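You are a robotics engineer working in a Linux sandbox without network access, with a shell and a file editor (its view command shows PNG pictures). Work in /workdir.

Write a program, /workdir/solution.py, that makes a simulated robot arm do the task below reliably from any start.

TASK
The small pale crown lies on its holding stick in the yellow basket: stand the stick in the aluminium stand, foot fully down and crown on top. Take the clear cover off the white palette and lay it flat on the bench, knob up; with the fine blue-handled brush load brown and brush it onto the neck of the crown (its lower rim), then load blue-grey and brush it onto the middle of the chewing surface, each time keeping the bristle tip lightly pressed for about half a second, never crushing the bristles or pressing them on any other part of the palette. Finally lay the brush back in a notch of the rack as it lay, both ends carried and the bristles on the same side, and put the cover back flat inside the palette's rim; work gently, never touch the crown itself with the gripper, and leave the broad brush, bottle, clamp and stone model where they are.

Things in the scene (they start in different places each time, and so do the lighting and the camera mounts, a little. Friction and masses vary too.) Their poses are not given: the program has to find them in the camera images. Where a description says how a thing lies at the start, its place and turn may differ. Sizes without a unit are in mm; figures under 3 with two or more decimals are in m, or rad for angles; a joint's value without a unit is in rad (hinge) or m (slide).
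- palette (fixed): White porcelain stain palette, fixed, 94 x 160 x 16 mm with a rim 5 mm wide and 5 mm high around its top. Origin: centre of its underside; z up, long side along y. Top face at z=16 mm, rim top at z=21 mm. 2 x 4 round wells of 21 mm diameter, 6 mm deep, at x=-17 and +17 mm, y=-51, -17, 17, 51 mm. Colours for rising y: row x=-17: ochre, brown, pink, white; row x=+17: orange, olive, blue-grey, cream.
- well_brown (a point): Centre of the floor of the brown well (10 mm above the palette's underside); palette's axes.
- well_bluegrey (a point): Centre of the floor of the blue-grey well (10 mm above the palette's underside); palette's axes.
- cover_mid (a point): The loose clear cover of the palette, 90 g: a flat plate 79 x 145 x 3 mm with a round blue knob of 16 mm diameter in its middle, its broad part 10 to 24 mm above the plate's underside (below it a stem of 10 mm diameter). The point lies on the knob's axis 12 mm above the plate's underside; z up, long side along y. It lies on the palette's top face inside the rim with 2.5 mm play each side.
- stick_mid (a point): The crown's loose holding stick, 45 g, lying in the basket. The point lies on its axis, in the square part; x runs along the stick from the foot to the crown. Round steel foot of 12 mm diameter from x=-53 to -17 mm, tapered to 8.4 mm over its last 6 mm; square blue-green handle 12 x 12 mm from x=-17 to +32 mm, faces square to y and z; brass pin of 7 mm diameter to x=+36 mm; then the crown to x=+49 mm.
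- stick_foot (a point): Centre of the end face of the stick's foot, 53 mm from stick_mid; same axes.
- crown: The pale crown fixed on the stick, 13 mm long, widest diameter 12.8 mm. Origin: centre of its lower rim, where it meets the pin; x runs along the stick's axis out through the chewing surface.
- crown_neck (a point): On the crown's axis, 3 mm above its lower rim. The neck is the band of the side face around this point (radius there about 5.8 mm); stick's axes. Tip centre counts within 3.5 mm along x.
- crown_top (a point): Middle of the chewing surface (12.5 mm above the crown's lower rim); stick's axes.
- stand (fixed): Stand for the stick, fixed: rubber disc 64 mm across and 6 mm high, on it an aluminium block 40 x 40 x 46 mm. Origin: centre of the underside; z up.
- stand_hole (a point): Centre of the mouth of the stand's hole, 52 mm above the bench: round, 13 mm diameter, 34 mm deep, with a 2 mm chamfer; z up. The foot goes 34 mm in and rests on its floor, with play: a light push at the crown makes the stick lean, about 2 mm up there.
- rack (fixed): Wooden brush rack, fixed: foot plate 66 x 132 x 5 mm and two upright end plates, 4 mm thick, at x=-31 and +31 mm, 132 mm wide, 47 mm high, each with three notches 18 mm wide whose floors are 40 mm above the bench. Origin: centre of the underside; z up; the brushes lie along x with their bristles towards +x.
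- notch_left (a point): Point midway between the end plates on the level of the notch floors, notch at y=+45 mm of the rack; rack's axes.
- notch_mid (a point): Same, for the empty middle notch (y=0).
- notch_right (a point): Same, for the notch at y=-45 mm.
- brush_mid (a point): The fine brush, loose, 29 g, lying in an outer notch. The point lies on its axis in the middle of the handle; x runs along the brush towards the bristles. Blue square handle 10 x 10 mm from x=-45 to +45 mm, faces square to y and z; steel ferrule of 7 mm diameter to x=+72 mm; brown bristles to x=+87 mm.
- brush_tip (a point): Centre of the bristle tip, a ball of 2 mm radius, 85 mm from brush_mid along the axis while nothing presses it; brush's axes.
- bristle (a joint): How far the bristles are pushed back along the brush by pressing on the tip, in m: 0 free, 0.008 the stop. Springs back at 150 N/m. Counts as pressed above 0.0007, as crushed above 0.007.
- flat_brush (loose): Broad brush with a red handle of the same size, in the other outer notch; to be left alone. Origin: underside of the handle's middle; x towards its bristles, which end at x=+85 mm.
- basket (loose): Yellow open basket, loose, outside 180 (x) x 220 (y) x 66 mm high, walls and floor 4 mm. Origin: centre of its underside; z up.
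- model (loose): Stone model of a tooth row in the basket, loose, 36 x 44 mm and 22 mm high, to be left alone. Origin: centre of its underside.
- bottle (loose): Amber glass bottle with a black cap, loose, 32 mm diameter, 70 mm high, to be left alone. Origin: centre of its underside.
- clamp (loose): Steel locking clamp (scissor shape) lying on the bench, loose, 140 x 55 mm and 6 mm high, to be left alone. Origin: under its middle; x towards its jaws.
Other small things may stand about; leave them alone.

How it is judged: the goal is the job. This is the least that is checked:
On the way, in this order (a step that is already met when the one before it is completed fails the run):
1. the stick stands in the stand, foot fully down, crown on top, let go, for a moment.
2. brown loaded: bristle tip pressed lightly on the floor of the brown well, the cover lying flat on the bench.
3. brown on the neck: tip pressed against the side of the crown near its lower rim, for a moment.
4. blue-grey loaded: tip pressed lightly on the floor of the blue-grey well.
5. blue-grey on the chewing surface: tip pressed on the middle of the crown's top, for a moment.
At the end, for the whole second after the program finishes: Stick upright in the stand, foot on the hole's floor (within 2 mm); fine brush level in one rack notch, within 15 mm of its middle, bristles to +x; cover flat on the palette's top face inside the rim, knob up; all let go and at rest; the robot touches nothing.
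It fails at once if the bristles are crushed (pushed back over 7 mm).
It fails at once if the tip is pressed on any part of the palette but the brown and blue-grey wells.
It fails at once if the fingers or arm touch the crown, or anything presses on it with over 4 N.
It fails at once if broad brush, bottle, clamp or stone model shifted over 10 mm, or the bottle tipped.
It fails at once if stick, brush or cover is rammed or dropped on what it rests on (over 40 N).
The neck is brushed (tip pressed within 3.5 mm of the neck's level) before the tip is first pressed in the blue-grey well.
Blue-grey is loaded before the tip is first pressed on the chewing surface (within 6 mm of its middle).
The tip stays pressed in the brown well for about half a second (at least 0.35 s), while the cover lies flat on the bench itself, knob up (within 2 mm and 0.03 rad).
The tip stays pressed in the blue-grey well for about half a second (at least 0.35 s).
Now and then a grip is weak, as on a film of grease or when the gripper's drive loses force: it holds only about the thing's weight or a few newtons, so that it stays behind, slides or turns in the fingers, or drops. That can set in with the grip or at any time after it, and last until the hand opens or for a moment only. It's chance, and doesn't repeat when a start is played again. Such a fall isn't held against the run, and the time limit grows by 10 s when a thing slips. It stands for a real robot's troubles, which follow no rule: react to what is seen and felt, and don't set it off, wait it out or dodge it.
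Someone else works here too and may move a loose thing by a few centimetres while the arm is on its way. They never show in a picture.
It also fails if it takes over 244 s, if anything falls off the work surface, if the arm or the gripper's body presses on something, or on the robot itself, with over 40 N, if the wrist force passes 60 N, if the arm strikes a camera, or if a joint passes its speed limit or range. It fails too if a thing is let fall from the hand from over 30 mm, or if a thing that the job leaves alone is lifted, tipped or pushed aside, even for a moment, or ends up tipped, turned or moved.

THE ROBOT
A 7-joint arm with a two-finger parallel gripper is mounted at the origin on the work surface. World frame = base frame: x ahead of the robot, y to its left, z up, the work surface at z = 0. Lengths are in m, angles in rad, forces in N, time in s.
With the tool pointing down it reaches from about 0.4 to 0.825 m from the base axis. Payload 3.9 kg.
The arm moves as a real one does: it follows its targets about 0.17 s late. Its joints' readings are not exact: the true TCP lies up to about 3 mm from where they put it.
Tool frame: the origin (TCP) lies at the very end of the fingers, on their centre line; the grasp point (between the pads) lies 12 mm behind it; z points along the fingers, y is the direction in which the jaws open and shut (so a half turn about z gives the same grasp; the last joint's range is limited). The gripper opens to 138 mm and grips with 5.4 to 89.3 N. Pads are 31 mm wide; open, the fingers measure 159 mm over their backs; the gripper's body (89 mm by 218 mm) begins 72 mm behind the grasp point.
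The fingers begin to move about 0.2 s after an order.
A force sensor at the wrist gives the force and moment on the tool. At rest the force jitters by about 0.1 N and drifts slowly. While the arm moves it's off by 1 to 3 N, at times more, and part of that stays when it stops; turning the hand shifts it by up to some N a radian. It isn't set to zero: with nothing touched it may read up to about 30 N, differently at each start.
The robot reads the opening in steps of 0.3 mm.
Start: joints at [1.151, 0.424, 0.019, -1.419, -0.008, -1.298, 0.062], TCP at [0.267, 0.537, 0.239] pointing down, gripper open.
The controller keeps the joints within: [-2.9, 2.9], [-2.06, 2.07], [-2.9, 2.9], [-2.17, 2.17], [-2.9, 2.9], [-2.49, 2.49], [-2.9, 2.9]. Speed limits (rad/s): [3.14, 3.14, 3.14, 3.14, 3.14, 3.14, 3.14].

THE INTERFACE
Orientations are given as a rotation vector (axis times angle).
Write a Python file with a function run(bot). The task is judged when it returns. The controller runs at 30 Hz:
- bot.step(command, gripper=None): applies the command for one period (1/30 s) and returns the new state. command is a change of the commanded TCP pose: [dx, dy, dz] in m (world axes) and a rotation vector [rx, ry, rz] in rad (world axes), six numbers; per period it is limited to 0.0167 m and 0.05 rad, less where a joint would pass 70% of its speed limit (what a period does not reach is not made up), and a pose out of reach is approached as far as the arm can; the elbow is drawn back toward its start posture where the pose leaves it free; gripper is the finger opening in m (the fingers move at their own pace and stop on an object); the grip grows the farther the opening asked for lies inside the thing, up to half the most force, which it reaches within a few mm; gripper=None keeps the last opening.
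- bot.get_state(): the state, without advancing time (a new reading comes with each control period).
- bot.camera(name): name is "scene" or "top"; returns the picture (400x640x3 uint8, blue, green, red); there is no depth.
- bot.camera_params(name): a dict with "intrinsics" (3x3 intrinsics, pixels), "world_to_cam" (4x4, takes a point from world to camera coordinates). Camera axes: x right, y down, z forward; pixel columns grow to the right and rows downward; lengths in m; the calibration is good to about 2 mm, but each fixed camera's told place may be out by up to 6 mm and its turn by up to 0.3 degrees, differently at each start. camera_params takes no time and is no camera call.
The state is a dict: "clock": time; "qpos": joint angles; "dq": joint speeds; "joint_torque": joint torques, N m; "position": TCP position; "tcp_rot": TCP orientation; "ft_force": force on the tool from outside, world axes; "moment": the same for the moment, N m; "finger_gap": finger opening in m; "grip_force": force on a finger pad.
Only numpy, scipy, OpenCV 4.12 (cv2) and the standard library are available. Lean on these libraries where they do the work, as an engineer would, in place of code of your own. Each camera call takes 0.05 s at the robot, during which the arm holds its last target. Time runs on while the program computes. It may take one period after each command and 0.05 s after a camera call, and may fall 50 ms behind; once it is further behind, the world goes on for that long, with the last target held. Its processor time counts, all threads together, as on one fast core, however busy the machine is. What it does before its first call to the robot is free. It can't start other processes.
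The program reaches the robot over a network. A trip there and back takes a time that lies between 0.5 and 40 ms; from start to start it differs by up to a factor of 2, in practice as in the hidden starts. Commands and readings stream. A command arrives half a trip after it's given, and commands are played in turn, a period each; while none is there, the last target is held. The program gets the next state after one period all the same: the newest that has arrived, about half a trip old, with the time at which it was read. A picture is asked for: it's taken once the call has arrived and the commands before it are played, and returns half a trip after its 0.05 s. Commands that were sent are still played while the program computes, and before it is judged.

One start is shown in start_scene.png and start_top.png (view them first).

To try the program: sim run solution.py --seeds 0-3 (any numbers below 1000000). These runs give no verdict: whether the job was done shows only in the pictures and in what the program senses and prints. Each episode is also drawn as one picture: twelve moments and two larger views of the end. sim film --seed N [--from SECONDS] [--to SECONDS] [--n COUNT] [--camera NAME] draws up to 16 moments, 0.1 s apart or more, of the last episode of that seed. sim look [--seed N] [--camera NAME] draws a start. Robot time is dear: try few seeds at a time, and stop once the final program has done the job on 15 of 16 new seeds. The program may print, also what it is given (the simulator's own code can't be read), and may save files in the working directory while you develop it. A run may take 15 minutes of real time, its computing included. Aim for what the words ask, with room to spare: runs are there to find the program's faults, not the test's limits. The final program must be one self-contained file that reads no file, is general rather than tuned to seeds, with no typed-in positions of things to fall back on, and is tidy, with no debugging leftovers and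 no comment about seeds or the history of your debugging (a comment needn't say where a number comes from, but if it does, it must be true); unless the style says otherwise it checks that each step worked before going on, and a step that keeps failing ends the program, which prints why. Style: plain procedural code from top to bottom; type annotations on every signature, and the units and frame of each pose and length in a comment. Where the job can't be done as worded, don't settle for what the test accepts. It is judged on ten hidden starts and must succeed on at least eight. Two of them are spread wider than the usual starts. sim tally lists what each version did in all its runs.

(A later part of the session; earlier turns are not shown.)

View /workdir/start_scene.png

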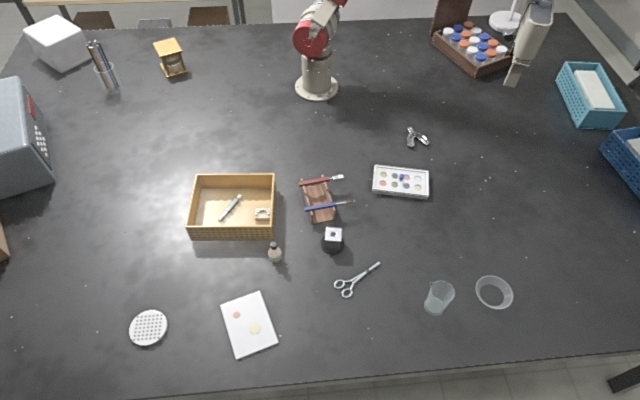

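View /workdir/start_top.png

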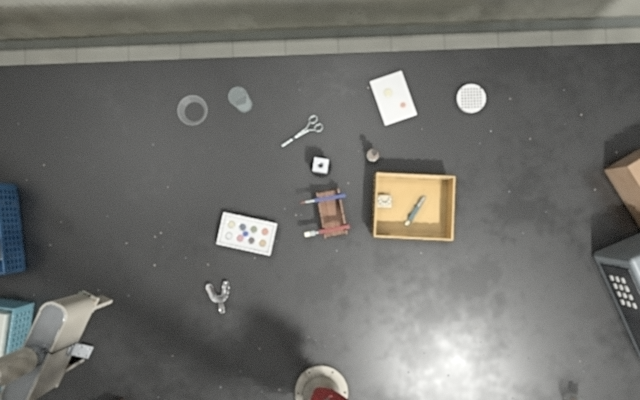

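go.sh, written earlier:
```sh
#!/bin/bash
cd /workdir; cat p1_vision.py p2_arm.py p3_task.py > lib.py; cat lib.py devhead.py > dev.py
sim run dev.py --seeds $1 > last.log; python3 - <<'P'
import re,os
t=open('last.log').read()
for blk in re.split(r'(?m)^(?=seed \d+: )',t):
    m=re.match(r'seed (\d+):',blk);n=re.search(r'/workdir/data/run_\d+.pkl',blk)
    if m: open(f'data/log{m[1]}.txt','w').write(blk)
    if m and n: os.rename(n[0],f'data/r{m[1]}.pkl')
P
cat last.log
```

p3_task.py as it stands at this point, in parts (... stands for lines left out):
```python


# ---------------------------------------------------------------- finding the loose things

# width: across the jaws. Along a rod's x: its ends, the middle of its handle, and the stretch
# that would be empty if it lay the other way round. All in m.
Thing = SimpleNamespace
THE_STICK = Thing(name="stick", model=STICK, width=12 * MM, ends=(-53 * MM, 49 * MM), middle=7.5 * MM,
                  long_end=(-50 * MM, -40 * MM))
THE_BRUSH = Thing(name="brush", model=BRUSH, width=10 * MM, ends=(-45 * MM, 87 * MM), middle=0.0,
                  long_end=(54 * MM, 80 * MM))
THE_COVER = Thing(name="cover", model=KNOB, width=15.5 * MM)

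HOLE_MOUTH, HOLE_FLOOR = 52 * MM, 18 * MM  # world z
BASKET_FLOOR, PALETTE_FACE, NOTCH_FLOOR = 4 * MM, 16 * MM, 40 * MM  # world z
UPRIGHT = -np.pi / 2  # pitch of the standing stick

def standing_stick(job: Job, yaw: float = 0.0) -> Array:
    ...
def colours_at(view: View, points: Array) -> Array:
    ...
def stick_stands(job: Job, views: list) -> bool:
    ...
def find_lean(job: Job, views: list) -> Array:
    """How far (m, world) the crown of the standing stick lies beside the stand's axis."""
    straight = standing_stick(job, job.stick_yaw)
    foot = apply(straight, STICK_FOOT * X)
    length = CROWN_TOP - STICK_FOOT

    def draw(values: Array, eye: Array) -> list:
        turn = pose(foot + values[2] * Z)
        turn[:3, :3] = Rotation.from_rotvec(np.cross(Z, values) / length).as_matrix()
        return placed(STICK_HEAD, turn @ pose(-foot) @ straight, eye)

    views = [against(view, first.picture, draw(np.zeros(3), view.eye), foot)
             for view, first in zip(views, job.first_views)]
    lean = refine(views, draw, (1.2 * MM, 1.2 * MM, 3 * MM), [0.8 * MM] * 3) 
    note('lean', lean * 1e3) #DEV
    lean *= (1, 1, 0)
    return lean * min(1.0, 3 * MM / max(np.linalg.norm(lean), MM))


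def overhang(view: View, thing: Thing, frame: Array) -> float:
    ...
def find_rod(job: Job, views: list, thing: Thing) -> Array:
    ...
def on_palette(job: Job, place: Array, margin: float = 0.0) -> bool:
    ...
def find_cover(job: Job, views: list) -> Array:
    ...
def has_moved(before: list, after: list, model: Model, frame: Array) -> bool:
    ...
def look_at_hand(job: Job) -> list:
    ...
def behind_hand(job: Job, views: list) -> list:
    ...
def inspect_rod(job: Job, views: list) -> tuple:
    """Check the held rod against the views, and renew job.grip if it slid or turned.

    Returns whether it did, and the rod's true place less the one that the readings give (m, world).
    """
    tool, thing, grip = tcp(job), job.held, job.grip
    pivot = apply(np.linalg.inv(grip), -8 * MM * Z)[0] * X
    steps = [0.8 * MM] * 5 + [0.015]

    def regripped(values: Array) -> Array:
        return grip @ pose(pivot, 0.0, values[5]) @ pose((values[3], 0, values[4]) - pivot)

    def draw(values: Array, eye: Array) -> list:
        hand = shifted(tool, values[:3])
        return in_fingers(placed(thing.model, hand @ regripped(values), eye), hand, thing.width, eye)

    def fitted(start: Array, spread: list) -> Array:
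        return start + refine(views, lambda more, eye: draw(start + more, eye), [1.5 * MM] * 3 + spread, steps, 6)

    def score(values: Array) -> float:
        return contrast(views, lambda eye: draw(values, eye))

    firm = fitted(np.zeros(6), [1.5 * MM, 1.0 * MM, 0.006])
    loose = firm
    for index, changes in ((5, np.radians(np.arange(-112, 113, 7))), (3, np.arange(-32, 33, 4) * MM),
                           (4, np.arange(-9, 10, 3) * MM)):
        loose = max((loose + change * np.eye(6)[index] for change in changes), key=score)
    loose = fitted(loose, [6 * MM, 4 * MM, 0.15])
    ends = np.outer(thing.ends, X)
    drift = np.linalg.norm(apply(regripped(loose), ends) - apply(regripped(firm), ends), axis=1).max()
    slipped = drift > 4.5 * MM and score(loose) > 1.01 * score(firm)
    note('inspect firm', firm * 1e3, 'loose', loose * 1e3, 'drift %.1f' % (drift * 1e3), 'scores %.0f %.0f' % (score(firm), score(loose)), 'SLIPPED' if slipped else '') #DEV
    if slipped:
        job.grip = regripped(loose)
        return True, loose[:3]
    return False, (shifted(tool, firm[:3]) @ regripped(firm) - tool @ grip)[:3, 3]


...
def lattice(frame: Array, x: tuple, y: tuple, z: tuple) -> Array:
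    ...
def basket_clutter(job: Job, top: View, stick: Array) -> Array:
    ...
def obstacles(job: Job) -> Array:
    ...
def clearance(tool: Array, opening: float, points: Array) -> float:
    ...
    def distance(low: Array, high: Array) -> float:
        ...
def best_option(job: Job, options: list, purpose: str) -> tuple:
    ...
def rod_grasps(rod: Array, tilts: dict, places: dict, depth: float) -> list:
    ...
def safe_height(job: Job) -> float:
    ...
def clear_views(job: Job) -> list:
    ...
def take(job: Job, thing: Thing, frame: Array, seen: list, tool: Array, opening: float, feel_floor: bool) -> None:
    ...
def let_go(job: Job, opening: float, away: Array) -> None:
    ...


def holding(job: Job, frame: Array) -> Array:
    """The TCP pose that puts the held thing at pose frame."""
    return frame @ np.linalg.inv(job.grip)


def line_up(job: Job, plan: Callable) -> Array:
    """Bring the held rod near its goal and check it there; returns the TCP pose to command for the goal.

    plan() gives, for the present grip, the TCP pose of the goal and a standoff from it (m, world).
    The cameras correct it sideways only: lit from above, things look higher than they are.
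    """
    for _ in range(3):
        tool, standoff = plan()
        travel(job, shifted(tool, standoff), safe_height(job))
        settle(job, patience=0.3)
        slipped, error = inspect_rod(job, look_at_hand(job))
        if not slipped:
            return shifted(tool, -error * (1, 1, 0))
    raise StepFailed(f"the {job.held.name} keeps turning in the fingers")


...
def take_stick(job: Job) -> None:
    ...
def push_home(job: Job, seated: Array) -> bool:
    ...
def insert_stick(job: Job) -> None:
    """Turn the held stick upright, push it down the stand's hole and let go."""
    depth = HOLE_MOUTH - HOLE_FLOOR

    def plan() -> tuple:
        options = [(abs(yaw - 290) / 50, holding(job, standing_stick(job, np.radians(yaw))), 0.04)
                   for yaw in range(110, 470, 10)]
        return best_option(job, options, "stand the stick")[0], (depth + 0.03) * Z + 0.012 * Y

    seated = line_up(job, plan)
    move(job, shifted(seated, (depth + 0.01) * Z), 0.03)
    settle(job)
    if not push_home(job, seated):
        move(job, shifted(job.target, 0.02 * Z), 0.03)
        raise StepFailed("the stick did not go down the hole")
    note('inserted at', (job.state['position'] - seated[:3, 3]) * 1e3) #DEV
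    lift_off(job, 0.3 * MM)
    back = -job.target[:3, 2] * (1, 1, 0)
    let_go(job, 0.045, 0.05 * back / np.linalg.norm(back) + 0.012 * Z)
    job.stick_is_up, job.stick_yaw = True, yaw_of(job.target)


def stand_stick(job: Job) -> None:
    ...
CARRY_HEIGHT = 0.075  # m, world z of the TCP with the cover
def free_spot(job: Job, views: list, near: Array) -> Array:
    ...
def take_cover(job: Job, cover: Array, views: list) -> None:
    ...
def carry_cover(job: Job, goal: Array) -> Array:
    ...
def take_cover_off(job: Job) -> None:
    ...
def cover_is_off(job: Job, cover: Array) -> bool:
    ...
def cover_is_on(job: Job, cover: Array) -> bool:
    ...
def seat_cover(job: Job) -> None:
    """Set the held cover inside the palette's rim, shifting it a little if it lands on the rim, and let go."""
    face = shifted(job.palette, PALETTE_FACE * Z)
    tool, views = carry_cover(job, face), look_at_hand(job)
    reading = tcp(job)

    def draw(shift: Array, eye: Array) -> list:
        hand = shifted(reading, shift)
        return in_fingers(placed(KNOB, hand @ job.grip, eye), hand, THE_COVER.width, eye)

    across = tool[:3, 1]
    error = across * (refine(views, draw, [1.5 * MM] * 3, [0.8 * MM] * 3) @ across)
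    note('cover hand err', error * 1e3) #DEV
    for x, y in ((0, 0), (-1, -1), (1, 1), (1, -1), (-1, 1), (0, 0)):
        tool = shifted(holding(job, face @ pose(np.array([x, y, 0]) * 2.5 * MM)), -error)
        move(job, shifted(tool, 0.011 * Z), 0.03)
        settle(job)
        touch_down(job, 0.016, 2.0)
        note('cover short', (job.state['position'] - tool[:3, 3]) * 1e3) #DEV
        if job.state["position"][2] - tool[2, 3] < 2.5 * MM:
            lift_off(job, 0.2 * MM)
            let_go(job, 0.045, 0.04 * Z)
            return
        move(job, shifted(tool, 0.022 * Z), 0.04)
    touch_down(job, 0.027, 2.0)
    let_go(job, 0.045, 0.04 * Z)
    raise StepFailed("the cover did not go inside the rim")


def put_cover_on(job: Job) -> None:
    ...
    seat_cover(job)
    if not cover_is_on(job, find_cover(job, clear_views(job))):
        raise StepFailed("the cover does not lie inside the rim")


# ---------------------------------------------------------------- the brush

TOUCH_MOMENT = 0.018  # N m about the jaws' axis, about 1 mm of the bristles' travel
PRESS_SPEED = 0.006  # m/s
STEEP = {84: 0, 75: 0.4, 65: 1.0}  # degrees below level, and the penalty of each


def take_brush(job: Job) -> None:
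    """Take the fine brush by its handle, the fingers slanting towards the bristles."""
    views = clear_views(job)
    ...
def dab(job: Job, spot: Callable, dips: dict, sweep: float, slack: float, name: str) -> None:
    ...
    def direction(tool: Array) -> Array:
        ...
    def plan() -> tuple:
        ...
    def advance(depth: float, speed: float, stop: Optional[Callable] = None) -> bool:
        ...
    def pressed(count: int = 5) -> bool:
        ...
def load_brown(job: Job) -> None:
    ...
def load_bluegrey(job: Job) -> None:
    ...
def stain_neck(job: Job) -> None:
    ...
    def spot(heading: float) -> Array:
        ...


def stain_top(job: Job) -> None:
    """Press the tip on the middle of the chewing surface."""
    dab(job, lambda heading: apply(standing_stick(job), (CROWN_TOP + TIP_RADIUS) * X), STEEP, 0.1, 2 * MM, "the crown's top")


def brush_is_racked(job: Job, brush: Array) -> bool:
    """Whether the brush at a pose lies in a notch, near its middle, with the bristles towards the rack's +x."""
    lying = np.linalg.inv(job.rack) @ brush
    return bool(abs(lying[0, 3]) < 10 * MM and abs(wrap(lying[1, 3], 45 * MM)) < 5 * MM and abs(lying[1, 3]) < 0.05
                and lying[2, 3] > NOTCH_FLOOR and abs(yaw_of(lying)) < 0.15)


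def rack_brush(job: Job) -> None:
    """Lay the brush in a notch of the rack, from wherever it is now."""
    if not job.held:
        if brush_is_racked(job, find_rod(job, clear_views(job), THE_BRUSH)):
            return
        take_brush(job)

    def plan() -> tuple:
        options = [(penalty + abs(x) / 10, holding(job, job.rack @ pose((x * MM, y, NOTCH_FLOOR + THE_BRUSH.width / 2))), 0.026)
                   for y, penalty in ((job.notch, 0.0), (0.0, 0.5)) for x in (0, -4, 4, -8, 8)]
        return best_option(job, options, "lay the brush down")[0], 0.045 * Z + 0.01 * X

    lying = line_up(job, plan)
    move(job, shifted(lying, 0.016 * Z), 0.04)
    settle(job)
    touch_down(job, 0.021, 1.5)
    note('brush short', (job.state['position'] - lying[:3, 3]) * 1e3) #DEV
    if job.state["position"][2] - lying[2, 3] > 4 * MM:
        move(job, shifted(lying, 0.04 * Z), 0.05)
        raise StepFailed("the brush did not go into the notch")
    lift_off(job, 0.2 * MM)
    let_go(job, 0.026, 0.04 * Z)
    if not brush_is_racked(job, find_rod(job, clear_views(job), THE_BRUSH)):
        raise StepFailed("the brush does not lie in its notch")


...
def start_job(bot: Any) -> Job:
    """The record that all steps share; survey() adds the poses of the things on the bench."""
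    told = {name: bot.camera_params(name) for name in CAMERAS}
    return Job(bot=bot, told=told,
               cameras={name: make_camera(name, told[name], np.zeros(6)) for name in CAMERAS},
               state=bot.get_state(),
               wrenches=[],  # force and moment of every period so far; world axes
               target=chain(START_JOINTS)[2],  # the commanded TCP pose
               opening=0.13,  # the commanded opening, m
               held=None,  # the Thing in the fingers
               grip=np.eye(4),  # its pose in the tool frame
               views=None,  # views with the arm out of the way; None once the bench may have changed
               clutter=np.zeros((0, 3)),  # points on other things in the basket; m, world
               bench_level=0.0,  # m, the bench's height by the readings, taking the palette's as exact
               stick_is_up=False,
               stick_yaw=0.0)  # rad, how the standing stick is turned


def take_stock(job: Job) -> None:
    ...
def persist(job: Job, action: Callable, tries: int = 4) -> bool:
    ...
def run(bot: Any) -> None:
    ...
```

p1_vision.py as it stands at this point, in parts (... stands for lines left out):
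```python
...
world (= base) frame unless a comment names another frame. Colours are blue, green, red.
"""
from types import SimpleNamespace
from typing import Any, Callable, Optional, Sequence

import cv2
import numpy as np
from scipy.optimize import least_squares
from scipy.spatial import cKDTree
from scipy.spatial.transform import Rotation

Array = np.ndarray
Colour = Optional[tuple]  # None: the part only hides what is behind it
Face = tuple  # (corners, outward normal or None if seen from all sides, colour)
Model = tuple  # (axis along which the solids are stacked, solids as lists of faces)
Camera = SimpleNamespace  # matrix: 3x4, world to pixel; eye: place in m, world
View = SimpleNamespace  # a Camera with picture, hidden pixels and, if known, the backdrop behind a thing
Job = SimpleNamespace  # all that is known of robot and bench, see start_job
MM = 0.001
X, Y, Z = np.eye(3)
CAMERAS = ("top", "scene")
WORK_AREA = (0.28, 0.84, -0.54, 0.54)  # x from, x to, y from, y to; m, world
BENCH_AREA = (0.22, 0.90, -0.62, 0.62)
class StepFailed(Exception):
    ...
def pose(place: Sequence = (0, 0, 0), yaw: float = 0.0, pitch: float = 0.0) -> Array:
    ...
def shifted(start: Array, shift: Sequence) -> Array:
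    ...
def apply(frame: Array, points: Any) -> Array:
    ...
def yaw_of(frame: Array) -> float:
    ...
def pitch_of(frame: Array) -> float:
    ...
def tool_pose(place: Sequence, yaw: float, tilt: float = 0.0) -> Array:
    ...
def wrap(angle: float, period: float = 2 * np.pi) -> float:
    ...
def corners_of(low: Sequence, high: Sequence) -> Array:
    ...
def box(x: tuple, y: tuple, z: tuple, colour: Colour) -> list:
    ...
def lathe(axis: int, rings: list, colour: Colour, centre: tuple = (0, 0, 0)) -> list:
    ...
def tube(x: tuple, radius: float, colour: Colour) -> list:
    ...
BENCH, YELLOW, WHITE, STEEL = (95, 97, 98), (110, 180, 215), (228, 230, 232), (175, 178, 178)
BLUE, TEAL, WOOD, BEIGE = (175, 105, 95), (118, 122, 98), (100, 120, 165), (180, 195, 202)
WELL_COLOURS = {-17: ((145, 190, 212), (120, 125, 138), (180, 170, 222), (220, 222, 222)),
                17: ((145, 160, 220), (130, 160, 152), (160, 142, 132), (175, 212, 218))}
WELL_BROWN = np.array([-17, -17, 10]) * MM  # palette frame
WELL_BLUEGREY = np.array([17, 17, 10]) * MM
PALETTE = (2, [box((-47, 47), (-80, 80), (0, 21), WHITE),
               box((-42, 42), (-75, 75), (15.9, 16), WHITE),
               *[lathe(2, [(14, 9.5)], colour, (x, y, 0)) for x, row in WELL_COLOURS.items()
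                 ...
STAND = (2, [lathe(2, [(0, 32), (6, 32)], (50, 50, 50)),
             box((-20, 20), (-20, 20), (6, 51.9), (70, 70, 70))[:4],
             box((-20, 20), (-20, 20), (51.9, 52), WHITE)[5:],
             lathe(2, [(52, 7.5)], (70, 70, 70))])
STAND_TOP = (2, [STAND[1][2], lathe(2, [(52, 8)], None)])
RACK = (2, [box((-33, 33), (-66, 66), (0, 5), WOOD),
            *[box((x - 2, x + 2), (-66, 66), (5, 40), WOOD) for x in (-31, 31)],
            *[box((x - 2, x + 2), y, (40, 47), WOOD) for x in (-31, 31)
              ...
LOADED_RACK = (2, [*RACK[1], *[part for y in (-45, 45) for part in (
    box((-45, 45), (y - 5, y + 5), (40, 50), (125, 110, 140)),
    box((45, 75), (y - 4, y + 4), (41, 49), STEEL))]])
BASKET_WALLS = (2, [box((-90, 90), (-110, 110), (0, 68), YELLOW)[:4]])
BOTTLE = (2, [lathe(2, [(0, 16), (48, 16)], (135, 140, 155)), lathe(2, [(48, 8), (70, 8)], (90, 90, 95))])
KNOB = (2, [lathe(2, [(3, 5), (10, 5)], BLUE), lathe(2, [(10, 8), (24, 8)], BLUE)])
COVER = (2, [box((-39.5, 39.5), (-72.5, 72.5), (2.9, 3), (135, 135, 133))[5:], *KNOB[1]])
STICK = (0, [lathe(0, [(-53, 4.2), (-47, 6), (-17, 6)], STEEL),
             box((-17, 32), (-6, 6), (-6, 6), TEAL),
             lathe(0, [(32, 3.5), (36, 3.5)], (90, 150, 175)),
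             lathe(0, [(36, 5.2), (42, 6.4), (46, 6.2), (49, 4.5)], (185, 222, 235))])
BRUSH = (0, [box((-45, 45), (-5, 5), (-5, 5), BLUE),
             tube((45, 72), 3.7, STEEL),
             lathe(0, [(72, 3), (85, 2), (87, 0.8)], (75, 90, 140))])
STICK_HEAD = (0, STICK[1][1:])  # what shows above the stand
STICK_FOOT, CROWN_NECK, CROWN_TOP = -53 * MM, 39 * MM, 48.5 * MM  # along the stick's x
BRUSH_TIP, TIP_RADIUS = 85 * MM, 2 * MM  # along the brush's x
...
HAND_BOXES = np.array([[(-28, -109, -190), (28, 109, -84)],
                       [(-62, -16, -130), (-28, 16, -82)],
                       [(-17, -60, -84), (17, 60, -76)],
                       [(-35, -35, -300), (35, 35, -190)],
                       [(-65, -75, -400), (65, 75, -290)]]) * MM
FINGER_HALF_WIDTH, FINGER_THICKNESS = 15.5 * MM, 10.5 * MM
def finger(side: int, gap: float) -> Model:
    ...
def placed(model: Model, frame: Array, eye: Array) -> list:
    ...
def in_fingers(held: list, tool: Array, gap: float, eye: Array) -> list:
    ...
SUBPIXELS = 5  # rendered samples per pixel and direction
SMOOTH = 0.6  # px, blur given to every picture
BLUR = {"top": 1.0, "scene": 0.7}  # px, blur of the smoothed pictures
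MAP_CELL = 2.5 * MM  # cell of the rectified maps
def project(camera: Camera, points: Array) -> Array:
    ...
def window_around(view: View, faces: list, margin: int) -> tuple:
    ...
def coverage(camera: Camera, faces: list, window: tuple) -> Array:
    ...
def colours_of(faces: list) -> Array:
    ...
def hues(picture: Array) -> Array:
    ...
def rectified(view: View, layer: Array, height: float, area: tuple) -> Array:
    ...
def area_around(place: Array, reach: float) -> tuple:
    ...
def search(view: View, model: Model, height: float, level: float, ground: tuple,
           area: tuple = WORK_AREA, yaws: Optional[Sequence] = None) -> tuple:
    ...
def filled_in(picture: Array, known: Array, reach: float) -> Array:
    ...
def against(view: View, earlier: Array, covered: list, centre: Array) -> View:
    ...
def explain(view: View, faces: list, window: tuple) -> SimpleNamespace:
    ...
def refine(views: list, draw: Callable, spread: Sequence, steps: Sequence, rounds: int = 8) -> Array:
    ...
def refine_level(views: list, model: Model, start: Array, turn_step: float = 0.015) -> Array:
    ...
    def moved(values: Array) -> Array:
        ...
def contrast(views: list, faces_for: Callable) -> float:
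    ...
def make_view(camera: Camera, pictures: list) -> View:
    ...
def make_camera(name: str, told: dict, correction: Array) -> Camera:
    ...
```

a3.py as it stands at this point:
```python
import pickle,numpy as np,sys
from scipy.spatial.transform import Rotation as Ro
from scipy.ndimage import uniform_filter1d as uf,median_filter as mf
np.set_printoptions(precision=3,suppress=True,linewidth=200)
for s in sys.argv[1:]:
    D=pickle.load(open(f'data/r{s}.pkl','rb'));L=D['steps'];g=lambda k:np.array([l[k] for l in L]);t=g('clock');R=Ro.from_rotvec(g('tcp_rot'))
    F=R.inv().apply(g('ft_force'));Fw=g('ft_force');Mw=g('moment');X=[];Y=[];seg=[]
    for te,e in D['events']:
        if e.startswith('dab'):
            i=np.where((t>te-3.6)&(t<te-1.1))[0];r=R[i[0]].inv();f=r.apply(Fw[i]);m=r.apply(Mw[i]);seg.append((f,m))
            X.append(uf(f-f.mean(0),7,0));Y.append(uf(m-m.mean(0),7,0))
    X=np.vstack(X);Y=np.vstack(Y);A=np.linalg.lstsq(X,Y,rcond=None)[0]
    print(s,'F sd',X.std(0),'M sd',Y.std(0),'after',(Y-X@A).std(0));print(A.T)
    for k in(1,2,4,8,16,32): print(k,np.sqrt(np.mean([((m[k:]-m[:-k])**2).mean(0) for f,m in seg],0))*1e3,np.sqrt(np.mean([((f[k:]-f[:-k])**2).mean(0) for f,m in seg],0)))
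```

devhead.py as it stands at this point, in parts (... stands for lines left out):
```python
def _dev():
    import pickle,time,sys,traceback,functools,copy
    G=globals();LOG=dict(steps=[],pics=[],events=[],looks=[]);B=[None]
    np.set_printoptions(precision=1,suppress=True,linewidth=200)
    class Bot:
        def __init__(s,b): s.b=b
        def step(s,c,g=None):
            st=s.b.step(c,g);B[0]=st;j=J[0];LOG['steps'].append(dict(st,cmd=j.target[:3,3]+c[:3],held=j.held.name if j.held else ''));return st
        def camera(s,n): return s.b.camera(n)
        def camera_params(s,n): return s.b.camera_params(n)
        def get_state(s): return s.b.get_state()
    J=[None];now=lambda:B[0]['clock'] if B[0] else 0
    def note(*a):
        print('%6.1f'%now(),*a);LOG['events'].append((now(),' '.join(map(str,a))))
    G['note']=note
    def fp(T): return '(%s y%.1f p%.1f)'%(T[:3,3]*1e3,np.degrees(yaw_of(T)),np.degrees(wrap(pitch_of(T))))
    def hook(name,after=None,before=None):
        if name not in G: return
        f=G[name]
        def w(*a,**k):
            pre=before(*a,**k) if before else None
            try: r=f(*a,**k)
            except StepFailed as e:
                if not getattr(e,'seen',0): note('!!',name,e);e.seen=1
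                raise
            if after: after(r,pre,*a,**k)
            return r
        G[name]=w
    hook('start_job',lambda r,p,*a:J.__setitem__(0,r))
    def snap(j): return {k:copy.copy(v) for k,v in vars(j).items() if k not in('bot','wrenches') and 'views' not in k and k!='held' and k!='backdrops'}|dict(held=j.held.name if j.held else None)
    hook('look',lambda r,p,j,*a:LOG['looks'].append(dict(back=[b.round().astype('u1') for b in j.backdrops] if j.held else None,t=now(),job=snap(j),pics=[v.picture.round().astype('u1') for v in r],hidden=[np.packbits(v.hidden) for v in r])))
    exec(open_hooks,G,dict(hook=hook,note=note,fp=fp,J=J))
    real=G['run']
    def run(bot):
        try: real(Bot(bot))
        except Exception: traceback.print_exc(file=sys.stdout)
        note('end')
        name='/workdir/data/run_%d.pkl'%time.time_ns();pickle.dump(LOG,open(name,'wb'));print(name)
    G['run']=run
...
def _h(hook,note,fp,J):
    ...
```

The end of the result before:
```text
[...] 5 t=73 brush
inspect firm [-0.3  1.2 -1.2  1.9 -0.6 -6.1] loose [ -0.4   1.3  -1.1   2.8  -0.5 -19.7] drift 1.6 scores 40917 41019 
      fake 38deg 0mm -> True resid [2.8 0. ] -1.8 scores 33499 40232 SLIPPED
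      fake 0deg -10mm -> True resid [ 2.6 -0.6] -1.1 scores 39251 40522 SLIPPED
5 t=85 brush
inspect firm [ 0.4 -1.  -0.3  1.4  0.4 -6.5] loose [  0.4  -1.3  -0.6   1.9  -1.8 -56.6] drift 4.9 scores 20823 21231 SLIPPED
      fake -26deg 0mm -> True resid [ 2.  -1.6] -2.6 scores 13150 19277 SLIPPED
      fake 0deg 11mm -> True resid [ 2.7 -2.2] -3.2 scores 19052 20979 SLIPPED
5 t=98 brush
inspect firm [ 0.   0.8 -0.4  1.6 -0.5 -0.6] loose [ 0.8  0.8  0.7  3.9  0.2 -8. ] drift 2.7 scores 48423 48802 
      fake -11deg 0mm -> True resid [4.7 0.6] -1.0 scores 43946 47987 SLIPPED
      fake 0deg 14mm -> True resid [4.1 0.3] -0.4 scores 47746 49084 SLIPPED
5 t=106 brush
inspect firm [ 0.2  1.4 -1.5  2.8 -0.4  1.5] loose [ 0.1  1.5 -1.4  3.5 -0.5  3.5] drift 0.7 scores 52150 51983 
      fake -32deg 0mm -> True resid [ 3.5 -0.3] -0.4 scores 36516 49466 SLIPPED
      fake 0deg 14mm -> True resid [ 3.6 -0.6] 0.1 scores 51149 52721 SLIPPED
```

```bash
cd /workdir; python3 - <<'E'
s=open('p3_task.py').read()
a=s.index("    ends = np.outer(thing.ends, X)");b=s.index("    if slipped:\n        job.grip")
s=s[:a]+'''    slipped = (np.hypot(*(loose - firm)[3:5]) > 4.5 * MM or abs(loose[5]) > 0.09) and score(loose) > score(firm) + 250
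    note('inspect firm', firm * 1e3, 'loose', loose * 1e3, 'gain %.0f' % (score(loose) - score(firm)), 'SLIPPED' if slipped else '') #DEV
'''+s[b:]
s=s.replace("ends=(-53 * MM, 49 * MM), middle=7.5 * MM,\n                  long_end","middle=7.5 * MM, long_end").replace("ends=(-45 * MM, 87 * MM), middle=0.0,\n                  long_end","middle=0.0, long_end").replace("its ends, the middle","the middle")
a=s.index("def dab(");b=s.index("def brush_is_racked")
s=s[:a]+'''def drift_lever(job: Job, start: int) -> Array:
    """Lever (m, world) through which the force sensor's drift shows in its moment.

    The readings from index start on, taken while creeping through free air, add to those of earlier calls.
    """
    axes, readings = job.target[:3, :3], uniform_filter1d(np.array(job.wrenches[start:]), 5, axis=0)
    job.drifts.append((readings - readings.mean(0)).reshape(-1, 2, 3) @ axes)
    forces, moments = np.moveaxis(np.vstack(job.drifts), 1, 0)
    return axes @ least_squares(lambda lever: (moments - np.cross(lever, forces)).ravel(), np.zeros(3),
                                loss="soft_l1", f_scale=0.005).x


def press(job: Job, touching: Array, along: Array, slack: float) -> bool:
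    """Advance the brush in the direction along (world) until its bristles give, hold, and draw back.

    At the TCP pose touching the tip should just touch, or at most slack (m) later. The bristles'
    force is lost in the sensor's drift, but their moment at the wrist is not. True if they were felt.
    """
    def advance(depth: float, speed: float, stop: Optional[Callable] = None) -> bool:
        return move(job, shifted(touching, depth * along), speed, stop)

    def moment(count: int) -> float:
        readings = np.array(job.wrenches[-count:])
        return float(np.median((readings[:, 3:] - np.cross(lever, readings[:, :3])) @ per_metre))

    def give(count: int = 5) -> float:
        return (moment(count) - base) / (per_metre @ per_metre)

    advance(-0.026, 0.025)
    settle(job)
    note('at -26', devlook(job)) #DEV
    advance(-0.02, SLOW)
    start = len(job.wrenches)
    advance(-0.006, PRESS_SPEED)
    lever = drift_lever(job, start)
    per_metre = np.cross(WRIST_TO_GRASP * touching[:3, 2] - lever, -BRISTLE_SPRING * (touching @ job.grip)[:3, 0])
    base = moment(24)
    met = advance(slack + 3 * MM, PRESS_SPEED, lambda: give() > 2.2 * MM)
    if met:
        advance((job.state["position"] - touching[:3, 3]) @ along + 0.8 * MM, SLOW)
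    wait(job, 0.4)
    held = give(12)
    note('dab', met, 'now %.1f' % ((job.state['position'] - touching[:3, 3]) @ along * 1e3), 'give %.1f' % (held * 1e3), 'k %.1f' % np.linalg.norm(per_metre), 'lever', lever * 1e3) #DEV
    note('pressed', devlook(job)) #DEV
    advance(-0.03, 0.04)
    return held > 1.2 * MM


def dab(job: Job, spot: Callable, dips: dict, sweep: float, slack: float, name: str, on_crown: bool) -> None:
    """Press the bristle tip lightly on a spot for about half a second.

    spot(heading) is where the tip's centre is (m, world) when it just touches, for a brush
    pointing that way (rad). dips (degrees below level) map to their penalties. The brush
    advances sweep (rad) flatter than it points, so the tip strokes the surface and friction
    adds to the moment at the wrist. The spot may give way or be misjudged by slack (m).
    """
    if not job.held:
        take_brush(job)

    def direction(tool: Array) -> Array:
        return (tool @ job.grip @ pose(pitch=-sweep))[:3, 0]

    def plan() -> tuple:
        options = [(penalty + abs(heading - 95) / 60,
                    holding(job, pose(spot(np.radians(heading)), *np.radians((heading, dip))) @ pose(-BRUSH_TIP * X)),
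                    THE_BRUSH.width)
                   for dip, penalty in dips.items() for heading in range(-85, 275, 15)]
        tool = best_option(job, options, f"reach {name}")[0]
        return tool, -0.04 * direction(tool) + 0.01 * tool[:3, 1]

    touching, views = line_up(job, plan)
    if on_crown:
        touching = shifted(touching, find_lean(job, views))
    if not press(job, touching, direction(touching), slack):
        raise StepFailed(f"the bristles were not felt on {name}")


def load(job: Job, well: Array, name: str) -> None:
    """Press the tip on the floor of a well (m, palette frame)."""
    dab(job, lambda heading: apply(job.palette, well + (TIP_RADIUS + EARLY) * Z), STEEP, 0.15, 2.5 * MM, name, False)


def load_brown(job: Job) -> None:
    """Load the brush with brown."""
    load(job, WELL_BROWN, "the brown well")


def load_bluegrey(job: Job) -> None:
    """Load the brush with blue-grey."""
    load(job, WELL_BLUEGREY, "the blue-grey well")


def stain_neck(job: Job) -> None:
    """Press the tip on the side of the crown, at its neck."""
    def spot(heading: float) -> Array:
        return apply(standing_stick(job), CROWN_NECK * X) - (5.8 * MM + TIP_RADIUS) * pose(yaw=heading)[:3, 0]

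    dab(job, spot, {14: 0, 25: 1.0}, 0.3, 4.5 * MM, "the crown's neck", True)


def stain_top(job: Job) -> None:
    """Press the tip on the middle of the chewing surface."""
    dab(job, lambda heading: apply(standing_stick(job), (CROWN_TOP + TIP_RADIUS + EARLY) * X), STEEP, 0.1, 2.5 * MM,
        "the crown's top", True)


'''+s[b:]
s=s.replace("TOUCH_MOMENT = 0.018  # N m about the jaws' axis, about 1 mm of the bristles' travel\n","BRISTLE_SPRING = 150.0  # N/m\nWRIST_TO_GRASP = 0.168  # m, from the force sensor to the grasp point\nEARLY = 3 * MM\n")
s=s.replace('''        slipped, error = inspect_rod(job, look_at_hand(job))
        if not slipped:
            return shifted(tool, -error * (1, 1, 0))''','''        views = look_at_hand(job)
        slipped, error = inspect_rod(job, views)
        if not slipped:
            return shifted(tool, -error * (1, 1, 0)), views''')
s=s.replace("def line_up(job: Job, plan: Callable) -> Array:","def line_up(job: Job, plan: Callable) -> tuple:").replace("check it there; returns the TCP pose to command for the goal.","check it there; returns the goal's TCP pose and the views.")
s=s.replace("seated = line_up(job, plan)","seated = line_up(job, plan)[0]").replace("lying = line_up(job, plan)","lying = line_up(job, plan)[0]")
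s=s.replace("               target=chain","               drifts=[],  # stretches of the sensor's drift; tool axes\n               target=chain")
s=s.replace("[0.8 * MM] * 3) \n","[0.8 * MM] * 3)\n")
open('p3_task.py','w').write(s)
s=open('p1_vision.py').read()
s=s.replace("from scipy.optimize","from scipy.ndimage import uniform_filter1d\nfrom scipy.optimize").replace("from scipy.spatial import cKDTree\n","")
open('p1_vision.py','w').write(s)
s=open('devhead.py').read()
s=s.replace("    G['note']=note\n","    G['note']=note;G['devlook']=lambda j:look(j,1) and ''\n").replace("    def note(*a):\n        print(","    def note(*a):\n        a[0] in('search','at -26','pressed','stands') or a[0].startswith('knob s') or print(")
open('devhead.py','w').write(s)
E
time ./go.sh 3-10 | grep -v -e "found" -e "drawn" -e printed -e " pal " -e workdir
```

```text
seed 3: stopped at 153.73 s: the program stopped with an error, or used up its computing time (153.73 s, 4.9 s of it while the program computed)
  peaks (forces smoothed over 0.04 s; joint_speed as a share of its limit): {'wrist_N': 9.27, 'joint_speed': 0.5}
    Traceback (most recent call last):
    OSError: [Errno 27] File too large
      12.3 calib misfit 0.08
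      22.0 took stick gap 11.8 force 45
      27.7 inspect firm [-0.8  1.  -0.   1.9 -1.1 -2.7] loose [-0.7  1.1  0.1  1.9 -1.3 -9.1] gain 90 
      34.3 inserted at [0.6 0.5 2.6]
      40.8 cover ([516.8 218.7  16. ] y2.8 p0.0)
      49.0 took cover gap 15.0 force 45
      54.5 bench level 0.5 [670.1 249.9   0.5] yaw 2.8
      60.5 cover ([669.7 249.6   0. ] y2.3 p0.0)
      66.8 likeness 0.00 of 0
      69.8 took brush gap 9.8 force 45
      75.0 inspect firm [ 0.1  0.9 -0.7  1.3  0.2 -7.5] loose [ -0.2   1.1  -0.9   1.5   0.4 -18.5] gain -9 
      81.5 dab True now 1.8 give 4.9 k 17.9 lever [ -4.3 -10.1  -1.3]
      87.5 inspect firm [-0.8 -4.  -0.1  2.   0.2 -0.3] loose [-0.9 -4.2 -0.4  2.4  0.4  6.5] gain 73 
      87.5 lean [-1.1  1.   2.8]
      95.0 dab True now 0.5 give 1.9 k 17.6 lever [ -4.2  -2.9 -11.3]
     101.0 inspect firm [-0.4  0.3 -1.4  2.1  0.5  2.7] loose [-0.6  0.4 -1.5  3.   0.6  6.2] gain 94 
     107.4 dab True now 1.6 give 4.7 k 17.8 lever [ -3.4 -10.5  -1.8]
     112.1 inspect firm [ 0.2  1.9  1.3  3.7 -0.2  1. ] loose [ 0.2  2.1  1.6  4.4 -0.7  8.8] gain 240 
     112.1 lean [-0.8  4.1  3.8]
     118.9 dab True now 3.1 give 4.3 k 17.5 lever [ -2.7 -11.9  -3. ]
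     124.7 inspect firm [ 0.  -2.   0.7  1.9  0.4 -1.5] loose [ 0.1 -2.2  0.4  2.2  0.5 -7.6] gain 48 
     128.1 brush short [ 0.  -0.1 -0.1]
     134.3 cover ([669.7 249.6   0. ] y2.3 p0.0)
     142.5 took cover gap 15.0 force 45
     145.4 cover hand err [-0.4 -1.1  0. ]
     147.8 touch True [516.8 221.2  23.1] F [-0.6  0.2  9. ]
     147.8 cover short [ 0.1 -0.1 -0.1]
     153.7 cover ([516.  217.9  16. ] y2.8 p0.0)
    Done.
     153.7 end
seed 4: stopped at 152.57 s: the program stopped with an error, or used up its computing time (152.57 s, 5.75 s of it while the program computed)
  peaks (forces smoothed over 0.04 s; joint_speed as a share of its limit): {'wrist_N': 8.22, 'joint_speed': 0.45}
    Traceback (most recent call last):
    OSError: [Errno 27] File too large
      12.6 calib misfit 0.14
      12.6 take the stick cost 0.3 yaw -135 tilt -11 open 36 clear 12 margin 0.35
      22.0 took stick gap 11.8 force 45
      26.9 inspect firm [-2.1  0.8 -1.2 -0.6 -1.3  6.1] loose [-2.1  0.5 -1.3 -0.9 -1.  16. ] gain -380 
      32.7 inserted at [2.1 1.1 5.9]
      39.0 cover ([509.4 259.2  16. ] y-14.6 p0.0)
      47.2 took cover gap 15.0 force 45
      52.3 bench level 0.4 [660.1 209.9   0.4] yaw -14.6
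      58.5 cover ([658.4 207.9   0. ] y-14.9 p0.0)
      68.2 took brush gap 9.8 force 45
      73.4 inspect firm [-1.9 -0.5 -1.3  3.3  1.4 -5.8] loose [ -2.1  -0.6  -1.7   4.    1.9 -14.9] gain 123 
      79.6 dab True now 0.1 give 4.5 k 15.2 lever [  0.2 -13.1 -24.8]
      85.8 inspect firm [-0.4 -1.9  0.   3.4  1.1  1. ] loose [-0.4 -1.6  0.1  3.8  4.3 53. ] gain 336 
      85.8 lean [ 0.5 -1.8  1.3]
      93.8 dab False now 7.2 give 3.4 k 16.2 lever [ -6.8  20.7 -14.2]
      99.9 inspect firm [-0.6 -0.6 -0.4  3.   0.8 -6.9] loose [ -0.5  -0.8  -0.1   3.8   1.5 -23.8] gain 432 
     106.1 dab True now 0.1 give 4.6 k 16.4 lever [ -5.9  -5.4 -25.2]
     111.0 inspect firm [-0.7 -0.6  0.6  4.5  0.7 -2.3] loose [-0.7 -0.6  0.5  4.7  0.7 -3.6] gain 148 
     111.0 lean [1.8 0.2 5.8]
     117.4 dab True now 1.0 give 4.0 k 16.1 lever [ -7.5  -7.6 -28.4]
     123.1 inspect firm [-0.7 -3.9  0.   3.8  1.3  1.7] loose [-0.8 -4.4 -0.2  4.5  1.8 10.1] gain 97 
     126.6 brush short [ 0.  -0.1 -0.1]
     133.0 cover ([658.4 207.7   0. ] y-14.9 p0.0)
     141.3 took cover gap 15.0 force 45
     144.2 cover hand err [-0.7 -2.   0. ]
     146.6 cover short [ 0.1 -0.1 -0.1]
     152.6 cover ([509.7 259.6  16. ] y-14.6 p0.0)
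    Done.
     152.6 end
seed 5: stopped at 152.57 s: the program stopped with an error, or used up its computing time (152.57 s, 5.97 s of it while the program computed)
  peaks (forces smoothed over 0.04 s; joint_speed as a share of its limit): {'wrist_N': 8.19, 'joint_speed': 0.52}
    Traceback (most recent call last):
    OSError: [Errno 27] File too large
      12.8 calib misfit 0.21
      12.8 take the stick cost 0.4 yaw -163 tilt -11 open 36 clear 11 margin 0.50
      22.4 took stick gap 11.8 force 45
      27.6 inspect firm [ 0.7 -0.1 -1.6  1.1  0.4  1.6] loose [ 0.7 -0.3 -2.2  1.8  0.9 19.3] gain 61 
      33.1 inserted at [0.8 0.3 4.1]
      39.1 cover ([526.8 225.9  16. ] y-7.8 p0.0)
      47.2 took cover gap 15.0 force 45
      52.4 bench level -1.0 [690.2 239.8  -1. ] yaw -7.8
      58.5 cover ([688.1 240.1   0. ] y-8.0 p0.0)
      67.9 took brush gap 9.8 force 45
      73.0 inspect firm [ 0.1  1.2 -0.3  1.4 -0.6 -3.9] loose [ -0.2   1.4  -0.4   2.2  -0.2 -19.2] gain 120 
      79.5 dab True now 2.4 give 4.5 k 14.9 lever [ 26.8 -25.6 -43.2]
      85.9 inspect firm [-0.3 -2.  -0.3  0.6 -0.3 -4.9] loose [ -0.3  -2.5  -0.5   1.5  -2.9 -48. ] gain 274 
      85.9 lean [0.1 0.7 3.8]
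      93.6 dab True now 2.5 give 4.0 k 15.0 lever [ 17.8  30.1 -38.5]
      99.5 inspect firm [ 1.2  0.6  1.   2.1 -0.3 -3.8] loose [  1.    0.7   0.7   3.    0.1 -10.4] gain 93 
     106.1 dab True now 2.4 give 4.6 k 15.9 lever [ 26.5 -19.1 -44.7]
     110.1 inspect firm [ 0.2  1.8 -1.6  2.5 -0.2  0.3] loose [ 0.2  1.8 -1.6  2.9 -0.2  1.7] gain 29 
     110.1 lean [1.8 2.5 5.8]
     117.1 dab True now 3.9 give 5.7 k 15.9 lever [ 27.3 -18.6 -45. ]
     123.2 inspect firm [ 0.6 -1.9 -1.5  0.8  1.3 -3.9] loose [  0.7  -1.7  -2.1   0.9   1.2 -29.7] gain 96 
     126.8 brush short [ 0.  -0.1 -0.1]
     133.0 cover ([688.1 240.    0. ] y-8.0 p0.0)
     141.3 took cover gap 15.0 force 45
     144.1 cover hand err [-0.7 -1.8  0. ]
     146.7 cover short [ 0.1 -0.1 -1.6]
     152.6 cover ([528.1 228.2  16. ] y-7.8 p0.0)
    Done.
     152.6 end
seed 6: stopped at 151.81 s: the program stopped with an error, or used up its computing time (151.81 s, 5.17 s of it while the program computed)
  peaks (forces smoothed over 0.04 s; joint_speed as a share of its limit): {'wrist_N': 11.16, 'joint_speed': 0.52}
    Traceback (most recent call last):
    OSError: [Errno 27] File too large
      12.3 calib misfit 0.17
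      12.3 take the stick cost 0.4 yaw 162 tilt -11 open 36 clear 11 margin 0.28
      22.2 took stick gap 11.8 force 45
      27.7 inspect firm [-0.4 -0.   0.3  0.5 -1.8  5.8] loose [-0.9  0.6 -0.3  0.7 -2.4 14.6] gain 361 
      34.0 inserted at [0.4 0.1 6. ]
      40.2 cover ([516.5 262.9  16. ] y-4.1 p0.0)
      48.4 took cover gap 15.0 force 45
      53.5 bench level 0.4 [670.1 259.9   0.4] yaw -4.1
      59.6 cover ([668.9 258.7   0. ] y-4.3 p0.0)
      65.5 likeness 0.00 of 0
      68.5 took brush gap 9.8 force 45
      73.7 inspect firm [-1.3 -0.7 -1.7  1.8 -0.1 -5.7] loose [ -1.6  -0.5  -1.9   3.    0.4 -24.3] gain 162 
      79.8 dab True now -0.1 give 4.6 k 18.7 lever [-19.9  -4.1 -29. ]
      86.6 inspect firm [-0.  -2.7  0.9  2.   0.5  2. ] loose [-0.8 -5.2  0.1  5.   2.1 41.5] gain 671 
      86.6 lean [-1.9 -0.5  2.8]
      94.2 dab True now 3.5 give 1.9 k 18.5 lever [-19.9  20.1 -12.5]
     100.1 inspect firm [-1.3 -0.1 -1.1  2.5 -0.6 -5.4] loose [ -1.5  -0.   -1.4   3.6  -0.2 -18. ] gain 116 
     106.1 dab True now 0.1 give 4.5 k 18.3 lever [-19.1  -7.3 -25.6]
     110.4 inspect firm [ 0.1  0.2  1.7  2.4  0.2 -8.6] loose [  0.3   0.3   2.4   4.7   0.3 -17.2] gain 38 
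     110.4 lean [-2.5  0.3  2.4]
     116.9 dab True now 1.4 give 4.0 k 18.1 lever [-18.   -8.7 -22.9]
     122.9 inspect firm [-0.5 -2.1 -0.5  1.9  1.5  0.2] loose [-0.1 -3.8 -2.7  3.9  4.2  5.8] gain 522 
     126.5 brush short [ 0.  -0.1 -0.1]
     132.6 cover ([668.8 258.9   0. ] y-4.3 p0.0)
     140.8 took cover gap 15.4 force 22
     143.6 cover hand err [-0.8 -2.2  0. ]
     146.0 cover short [ 0.1 -0.1 -1.3]
     151.8 cover ([515.2 261.8  16. ] y-4.1 p0.0)
    Done.
     151.8 end
seed 7: stopped at 171.82 s: the program stopped with an error, or used up its computing time (171.82 s, 5.4 s of it while the program computed)
  peaks (forces smoothed over 0.04 s; joint_speed as a share of its limit): {'wrist_N': 11.52, 'joint_speed': 0.54}
    Traceback (most recent call last):
    OSError: [Errno 27] File too large
      12.2 calib misfit 0.07
      18.9 likeness 0.00 of 0
      23.3 took stick gap 11.8 force 45
      29.8 inspect firm [-1.1  1.1  0.3  2.3 -0.1 -6.1] loose [ -1.    1.    0.1   2.4  -0.5 -22.4] gain 139 
      36.7 inserted at [0.5 0.2 1. ]
      43.0 cover ([509.8 293.2  16. ] y-9.4 p0.0)
      51.3 took cover gap 15.0 force 45
      56.4 bench level 0.4 [660.1 289.9   0.4] yaw -9.4
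      62.5 cover ([660.1 288.1   0. ] y-9.2 p0.0)
      72.8 !! take the fingers got no firm hold of the brush
    load_brown: the fingers got no firm hold of the brush; trying again
      86.8 took brush gap 9.8 force 45
      91.9 inspect firm [-0.4  0.3 -1.2  1.2  0.7 -5.9] loose [ -0.6   0.4  -1.4   1.3   0.9 -16.3] gain 71 
      98.6 dab True now 2.4 give 5.3 k 14.4 lever [  7.5 -19.3  -9.2]
     105.0 inspect firm [-0.4  0.3 -0.2  1.1  0.1 -3.1] loose [ -0.4   0.3  -0.2   1.2  -1.1 -27.3] gain 95 
     105.0 lean [-0.6  0.1  3.5]
     112.4 dab True now 5.5 give 5.1 k 14.6 lever [  7.2   2.3 -20.8]
     118.8 inspect firm [-0.3  0.2 -1.3  1.3  0.  -0. ] loose [-0.5  0.4 -1.5  2.3  0.   2.5] gain -133 
     125.2 dab True now 2.2 give 5.0 k 14.6 lever [  8.1 -17.9  -9.2]
     130.0 inspect firm [ 0.2  0.4  1.   2.9  0.9 -1.4] loose [ 0.2  0.3  0.9  3.3  1.2 -5.9] gain -103 
     130.0 lean [0.3 3.4 5.4]
     136.7 dab True now 3.6 give 5.6 k 14.7 lever [  8.6 -17.7  -7.7]
     142.5 inspect firm [ 0.5 -2.   0.7  0.9  0.7 -4.9] loose [  0.6  -2.    0.6   1.1  -0.2 -27. ] gain 203 
     146.1 brush short [ 0.  -0.1 -0.1]
     152.4 cover ([660.1 288.1   0. ] y-9.2 p0.0)
     160.5 took cover gap 15.0 force 45
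     163.3 cover hand err [-0.2 -0.6  0. ]
     165.8 cover short [ 0.1 -0.1 -0.1]
     171.8 cover ([508.7 290.9  16. ] y-9.4 p0.0)
    Done.
     171.8 end
seed 8: stopped at 157.68 s: the program stopped with an error, or used up its computing time (157.68 s, 5.81 s of it while the program computed)
  peaks (forces smoothed over 0.04 s; joint_speed as a share of its limit): {'wrist_N': 9.01, 'joint_speed': 0.51}
    Traceback (most recent call last):
    OSError: [Errno 27] File too large
      12.5 calib misfit 0.09
      23.1 took stick gap 11.8 force 17
      29.4 inspect firm [-1.8  0.3 -1.1  1.7 -0.2  0.3] loose [-2.   0.5 -1.2  2.1 -0.2 10.3] gain -246 
      35.6 inserted at [ 0.1 -0.1 -4.7]
      42.0 cover ([480.7 242.1  16. ] y9.7 p0.0)
      50.2 took cover gap 15.0 force 45
      55.4 bench level 0.4 [640.1 239.9   0.4] yaw 9.7
      61.4 cover ([640.6 239.    0. ] y9.6 p0.0)
      71.0 took brush gap 9.8 force 45
      76.2 inspect firm [-2.   2.  -1.5  1.5 -0.3 -7.1] loose [ -2.2   1.7  -2.2   1.6   0.4 -11.7] gain -40 
      82.9 dab True now 3.0 give 4.5 k 18.0 lever [  2.    5.2 -14.3]
      89.2 inspect firm [ 0.5  1.1 -0.5  1.6  1.1 -1.7] loose [  0.5   1.1  -0.5   2.6   0.9 -33.7] gain 71 
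      89.2 lean [0.7 0.1 3.6]
      97.8 dab False now 7.3 give 2.1 k 18.0 lever [ 4.4 16.3 -0.8]
     104.0 inspect firm [-0.3  0.9 -0.1 -0.5  0.4  3.3] loose [-0.4  0.9 -0.3 -4.   0.2  4.6] gain 14 
     110.6 dab True now 3.0 give 4.8 k 18.1 lever [  8.2   5.4 -11.5]
     115.6 inspect firm [-0.8  0.3  0.   2.3  1.5 -6. ] loose [ -0.9   0.2  -0.2   2.4   1.8 -11.4] gain 223 
     115.6 lean [-1.3  2.6  2.5]
     122.4 dab True now 3.3 give 3.7 k 18.2 lever [  8.9   6.5 -11.8]
     128.5 inspect firm [-1.7 -3.   0.1  1.1  0.2 -2.5] loose [ -1.7  -3.   -0.    1.7   0.  -14.8] gain 9 
     131.9 brush short [ 0.  -0.1 -0.1]
     138.3 cover ([640.6 238.9   0. ] y9.5 p0.0)
     146.6 took cover gap 15.0 force 45
     149.4 cover hand err [-0.2 -0.5  0. ]
     151.8 cover short [ 0.1 -0.1 -1. ]
     157.7 cover ([478.8 242.   16. ] y9.7 p0.0)
    Done.
     157.7 end
seed 9: stopped at 156.13 s: the program stopped with an error, or used up its computing time (156.13 s, 6.29 s of it while the program computed)
  peaks (forces smoothed over 0.04 s; joint_speed as a share of its limit): {'wrist_N': 8.49, 'joint_speed': 0.43}
    Traceback (most recent call last):
    OSError: [Errno 27] File too large
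      13.0 calib misfit 0.09
      13.0 take the stick cost 0.4 yaw -171 tilt -11 open 36 clear 11 margin 0.20
      22.7 took stick gap 11.8 force 45
      28.0 inspect firm [-0.4 -0.2 -0.9  0.6  0.7  5.4] loose [-0.2 -0.5 -1.   1.   1.5 27.3] gain 470 
      34.6 inserted at [1.1 1.2 3.8]
      40.9 cover ([524.3 267.3  16. ] y9.4 p0.0)
      49.2 took cover gap 15.0 force 45
      54.7 bench level 0.5 [670.1 319.9   0.5] yaw 9.4
      60.7 cover ([670.  319.4   0. ] y10.1 p0.0)
      60.7 take the brush cost 1.3 yaw 98 tilt 25 open 36 clear 9 margin 0.45
      67.2 likeness 0.00 of 0
      70.1 took brush gap 9.8 force 45
      75.3 inspect firm [-0.1  0.4 -0.7  0.6  0.5 -7.9] loose [ -0.1   0.4  -0.6   1.2   1.1 -21.3] gain 96 
      82.1 dab True now 3.7 give 4.3 k 24.7 lever [ 7.6 13.5 -4.8]
      88.4 inspect firm [-0.5 -1.3 -0.4 -1.3  0.1 -4.3] loose [ -0.6  -1.7  -0.3  -0.8  -1.8 -53.7] gain 318 
      88.4 lean [-0.9  0.7  1.5]
      96.2 dab True now 2.9 give 2.9 k 24.3 lever [ 7.6 11.2  7.3]
     102.3 inspect firm [-0.5  0.5 -1.   1.   0.1  6.3] loose [-0.6  0.4 -1.   1.4  0.5 15.6] gain 177 
     109.9 dab True now 3.5 give 4.3 k 24.2 lever [ 7.6 10.1 -8.2]
     114.4 inspect firm [ 0.1  0.1 -0.   1.4  0.6  2.2] loose [ 0.1 -0.  -0.1  1.4  0.4 15.8] gain 271 
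     114.4 lean [0.2 1.9 0.1]
     121.4 dab True now 4.8 give 4.4 k 23.8 lever [ 9.   8.1 -8. ]
     122.5 lay the brush down cost 0.5 yaw 97 tilt 25 open 26 clear 18 margin 0.33
     127.0 inspect firm [-0.6 -0.7 -0.1 -0.5  0.1 -2.5] loose [ -1.2  -0.9  -0.4   0.2  -1.5 -28.8] gain 68 
     130.6 brush short [ 0.  -0.2 -0.2]
     136.7 cover ([669.9 319.5   0. ] y10.1 p0.0)
     144.9 took cover gap 15.0 force 45
     147.7 cover hand err [-0.4 -1.1  0. ]
     150.1 cover short [ 0.1 -0.1 -0.1]
     156.1 cover ([525.  266.9  16. ] y9.4 p0.0)
    Done.
     156.1 end
seed 10: stopped at 166.72 s: the program stopped with an error, or used up its computing time (166.72 s, 6.64 s of it while the program computed)
  peaks (forces smoothed over 0.04 s; joint_speed as a share of its limit): {'wrist_N': 7.5, 'joint_speed': 0.53}
    Traceback (most recent call last):
    OSError: [Errno 27] File too large
      13.2 calib misfit 0.11
      13.2 take the stick cost 0.5 yaw -126 tilt -11 open 36 clear 11 margin 0.57
      22.6 took stick gap 11.8 force 45
      27.4 inspect firm [-0.1 -0.  -0.8  1.9  0.7  7.7] loose [-0.1 -0.  -0.7  2.4  1.  26.1] gain 393 
      34.1 inserted at [0.9 2.  3.1]
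      40.3 cover ([528.2 238.   16. ] y-12.1 p0.0)
      48.5 !! take the fingers got no firm hold of the cover
    take_cover_off: the fingers got no firm hold of the cover; trying again
      52.4 cover ([527.8 237.1  16. ] y-12.1 p0.0)
      60.2 took cover gap 15.0 force 45
      65.4 bench level 0.5 [690.1 229.9   0.5] yaw -12.1
      71.6 cover ([688.9 230.3   0. ] y-11.7 p0.0)
      80.8 took brush gap 9.8 force 45
      86.0 inspect firm [-0.6  1.8  0.5  0.7 -0.4 -8.5] loose [ -0.6   1.8   0.4   1.   -0.7 -23.8] gain 182 
      92.5 dab True now 1.8 give 4.4 k 23.4 lever [-27.2  22.6   2.3]
      98.7 inspect firm [ 0.2  0.7 -0.9  2.6  0.7 -2.8] loose [  0.2   0.9  -1.6   2.6   0.2 -61.2] gain 283 
      98.7 lean [-1.2 -0.1  2.5]
     106.7 dab False now 7.4 give 1.3 k 23.8 lever [-22.9   8.1  26.9]
     112.7 inspect firm [-0.9  1.6 -0.2 -0.5 -1.4 -9.3] loose [ -0.9   1.9  -0.2   0.4   0.5 -28.5] gain 231 
     119.1 dab True now 1.8 give 4.7 k 23.3 lever [-25.9  22.8  -0.6]
     123.3 inspect firm [-0.2  0.9  0.3  2.1 -0.2 -3.2] loose [-0.3  0.9  0.1  2.7 -0.1 -5.7] gain -36 
     123.3 lean [1.9 0.2 4.1]
     131.4 dab True now 2.6 give 3.5 k 23.3 lever [-26.1  22.4   0.4]
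     137.4 inspect firm [ 0.3 -2.3 -1.2  2.2  1.6 -2.8] loose [  0.4  -2.4  -1.6   2.9   1.2 -33.2] gain 151 
     140.9 brush short [ 0.  -0.1 -0.1]
     147.1 cover ([688.8 230.3   0. ] y-11.8 p0.0)
     155.6 took cover gap 15.4 force 17
     158.4 cover hand err [-0.5 -1.4 -0. ]
     160.9 cover short [ 0.1 -0.2 -1.2]
     166.7 cover ([529.1 241.5  16. ] y-12.1 p0.0)
    Done.
     166.7 end
8 run

real	8m54.696s
user	0m0.051s
sys	0m0.016s
```

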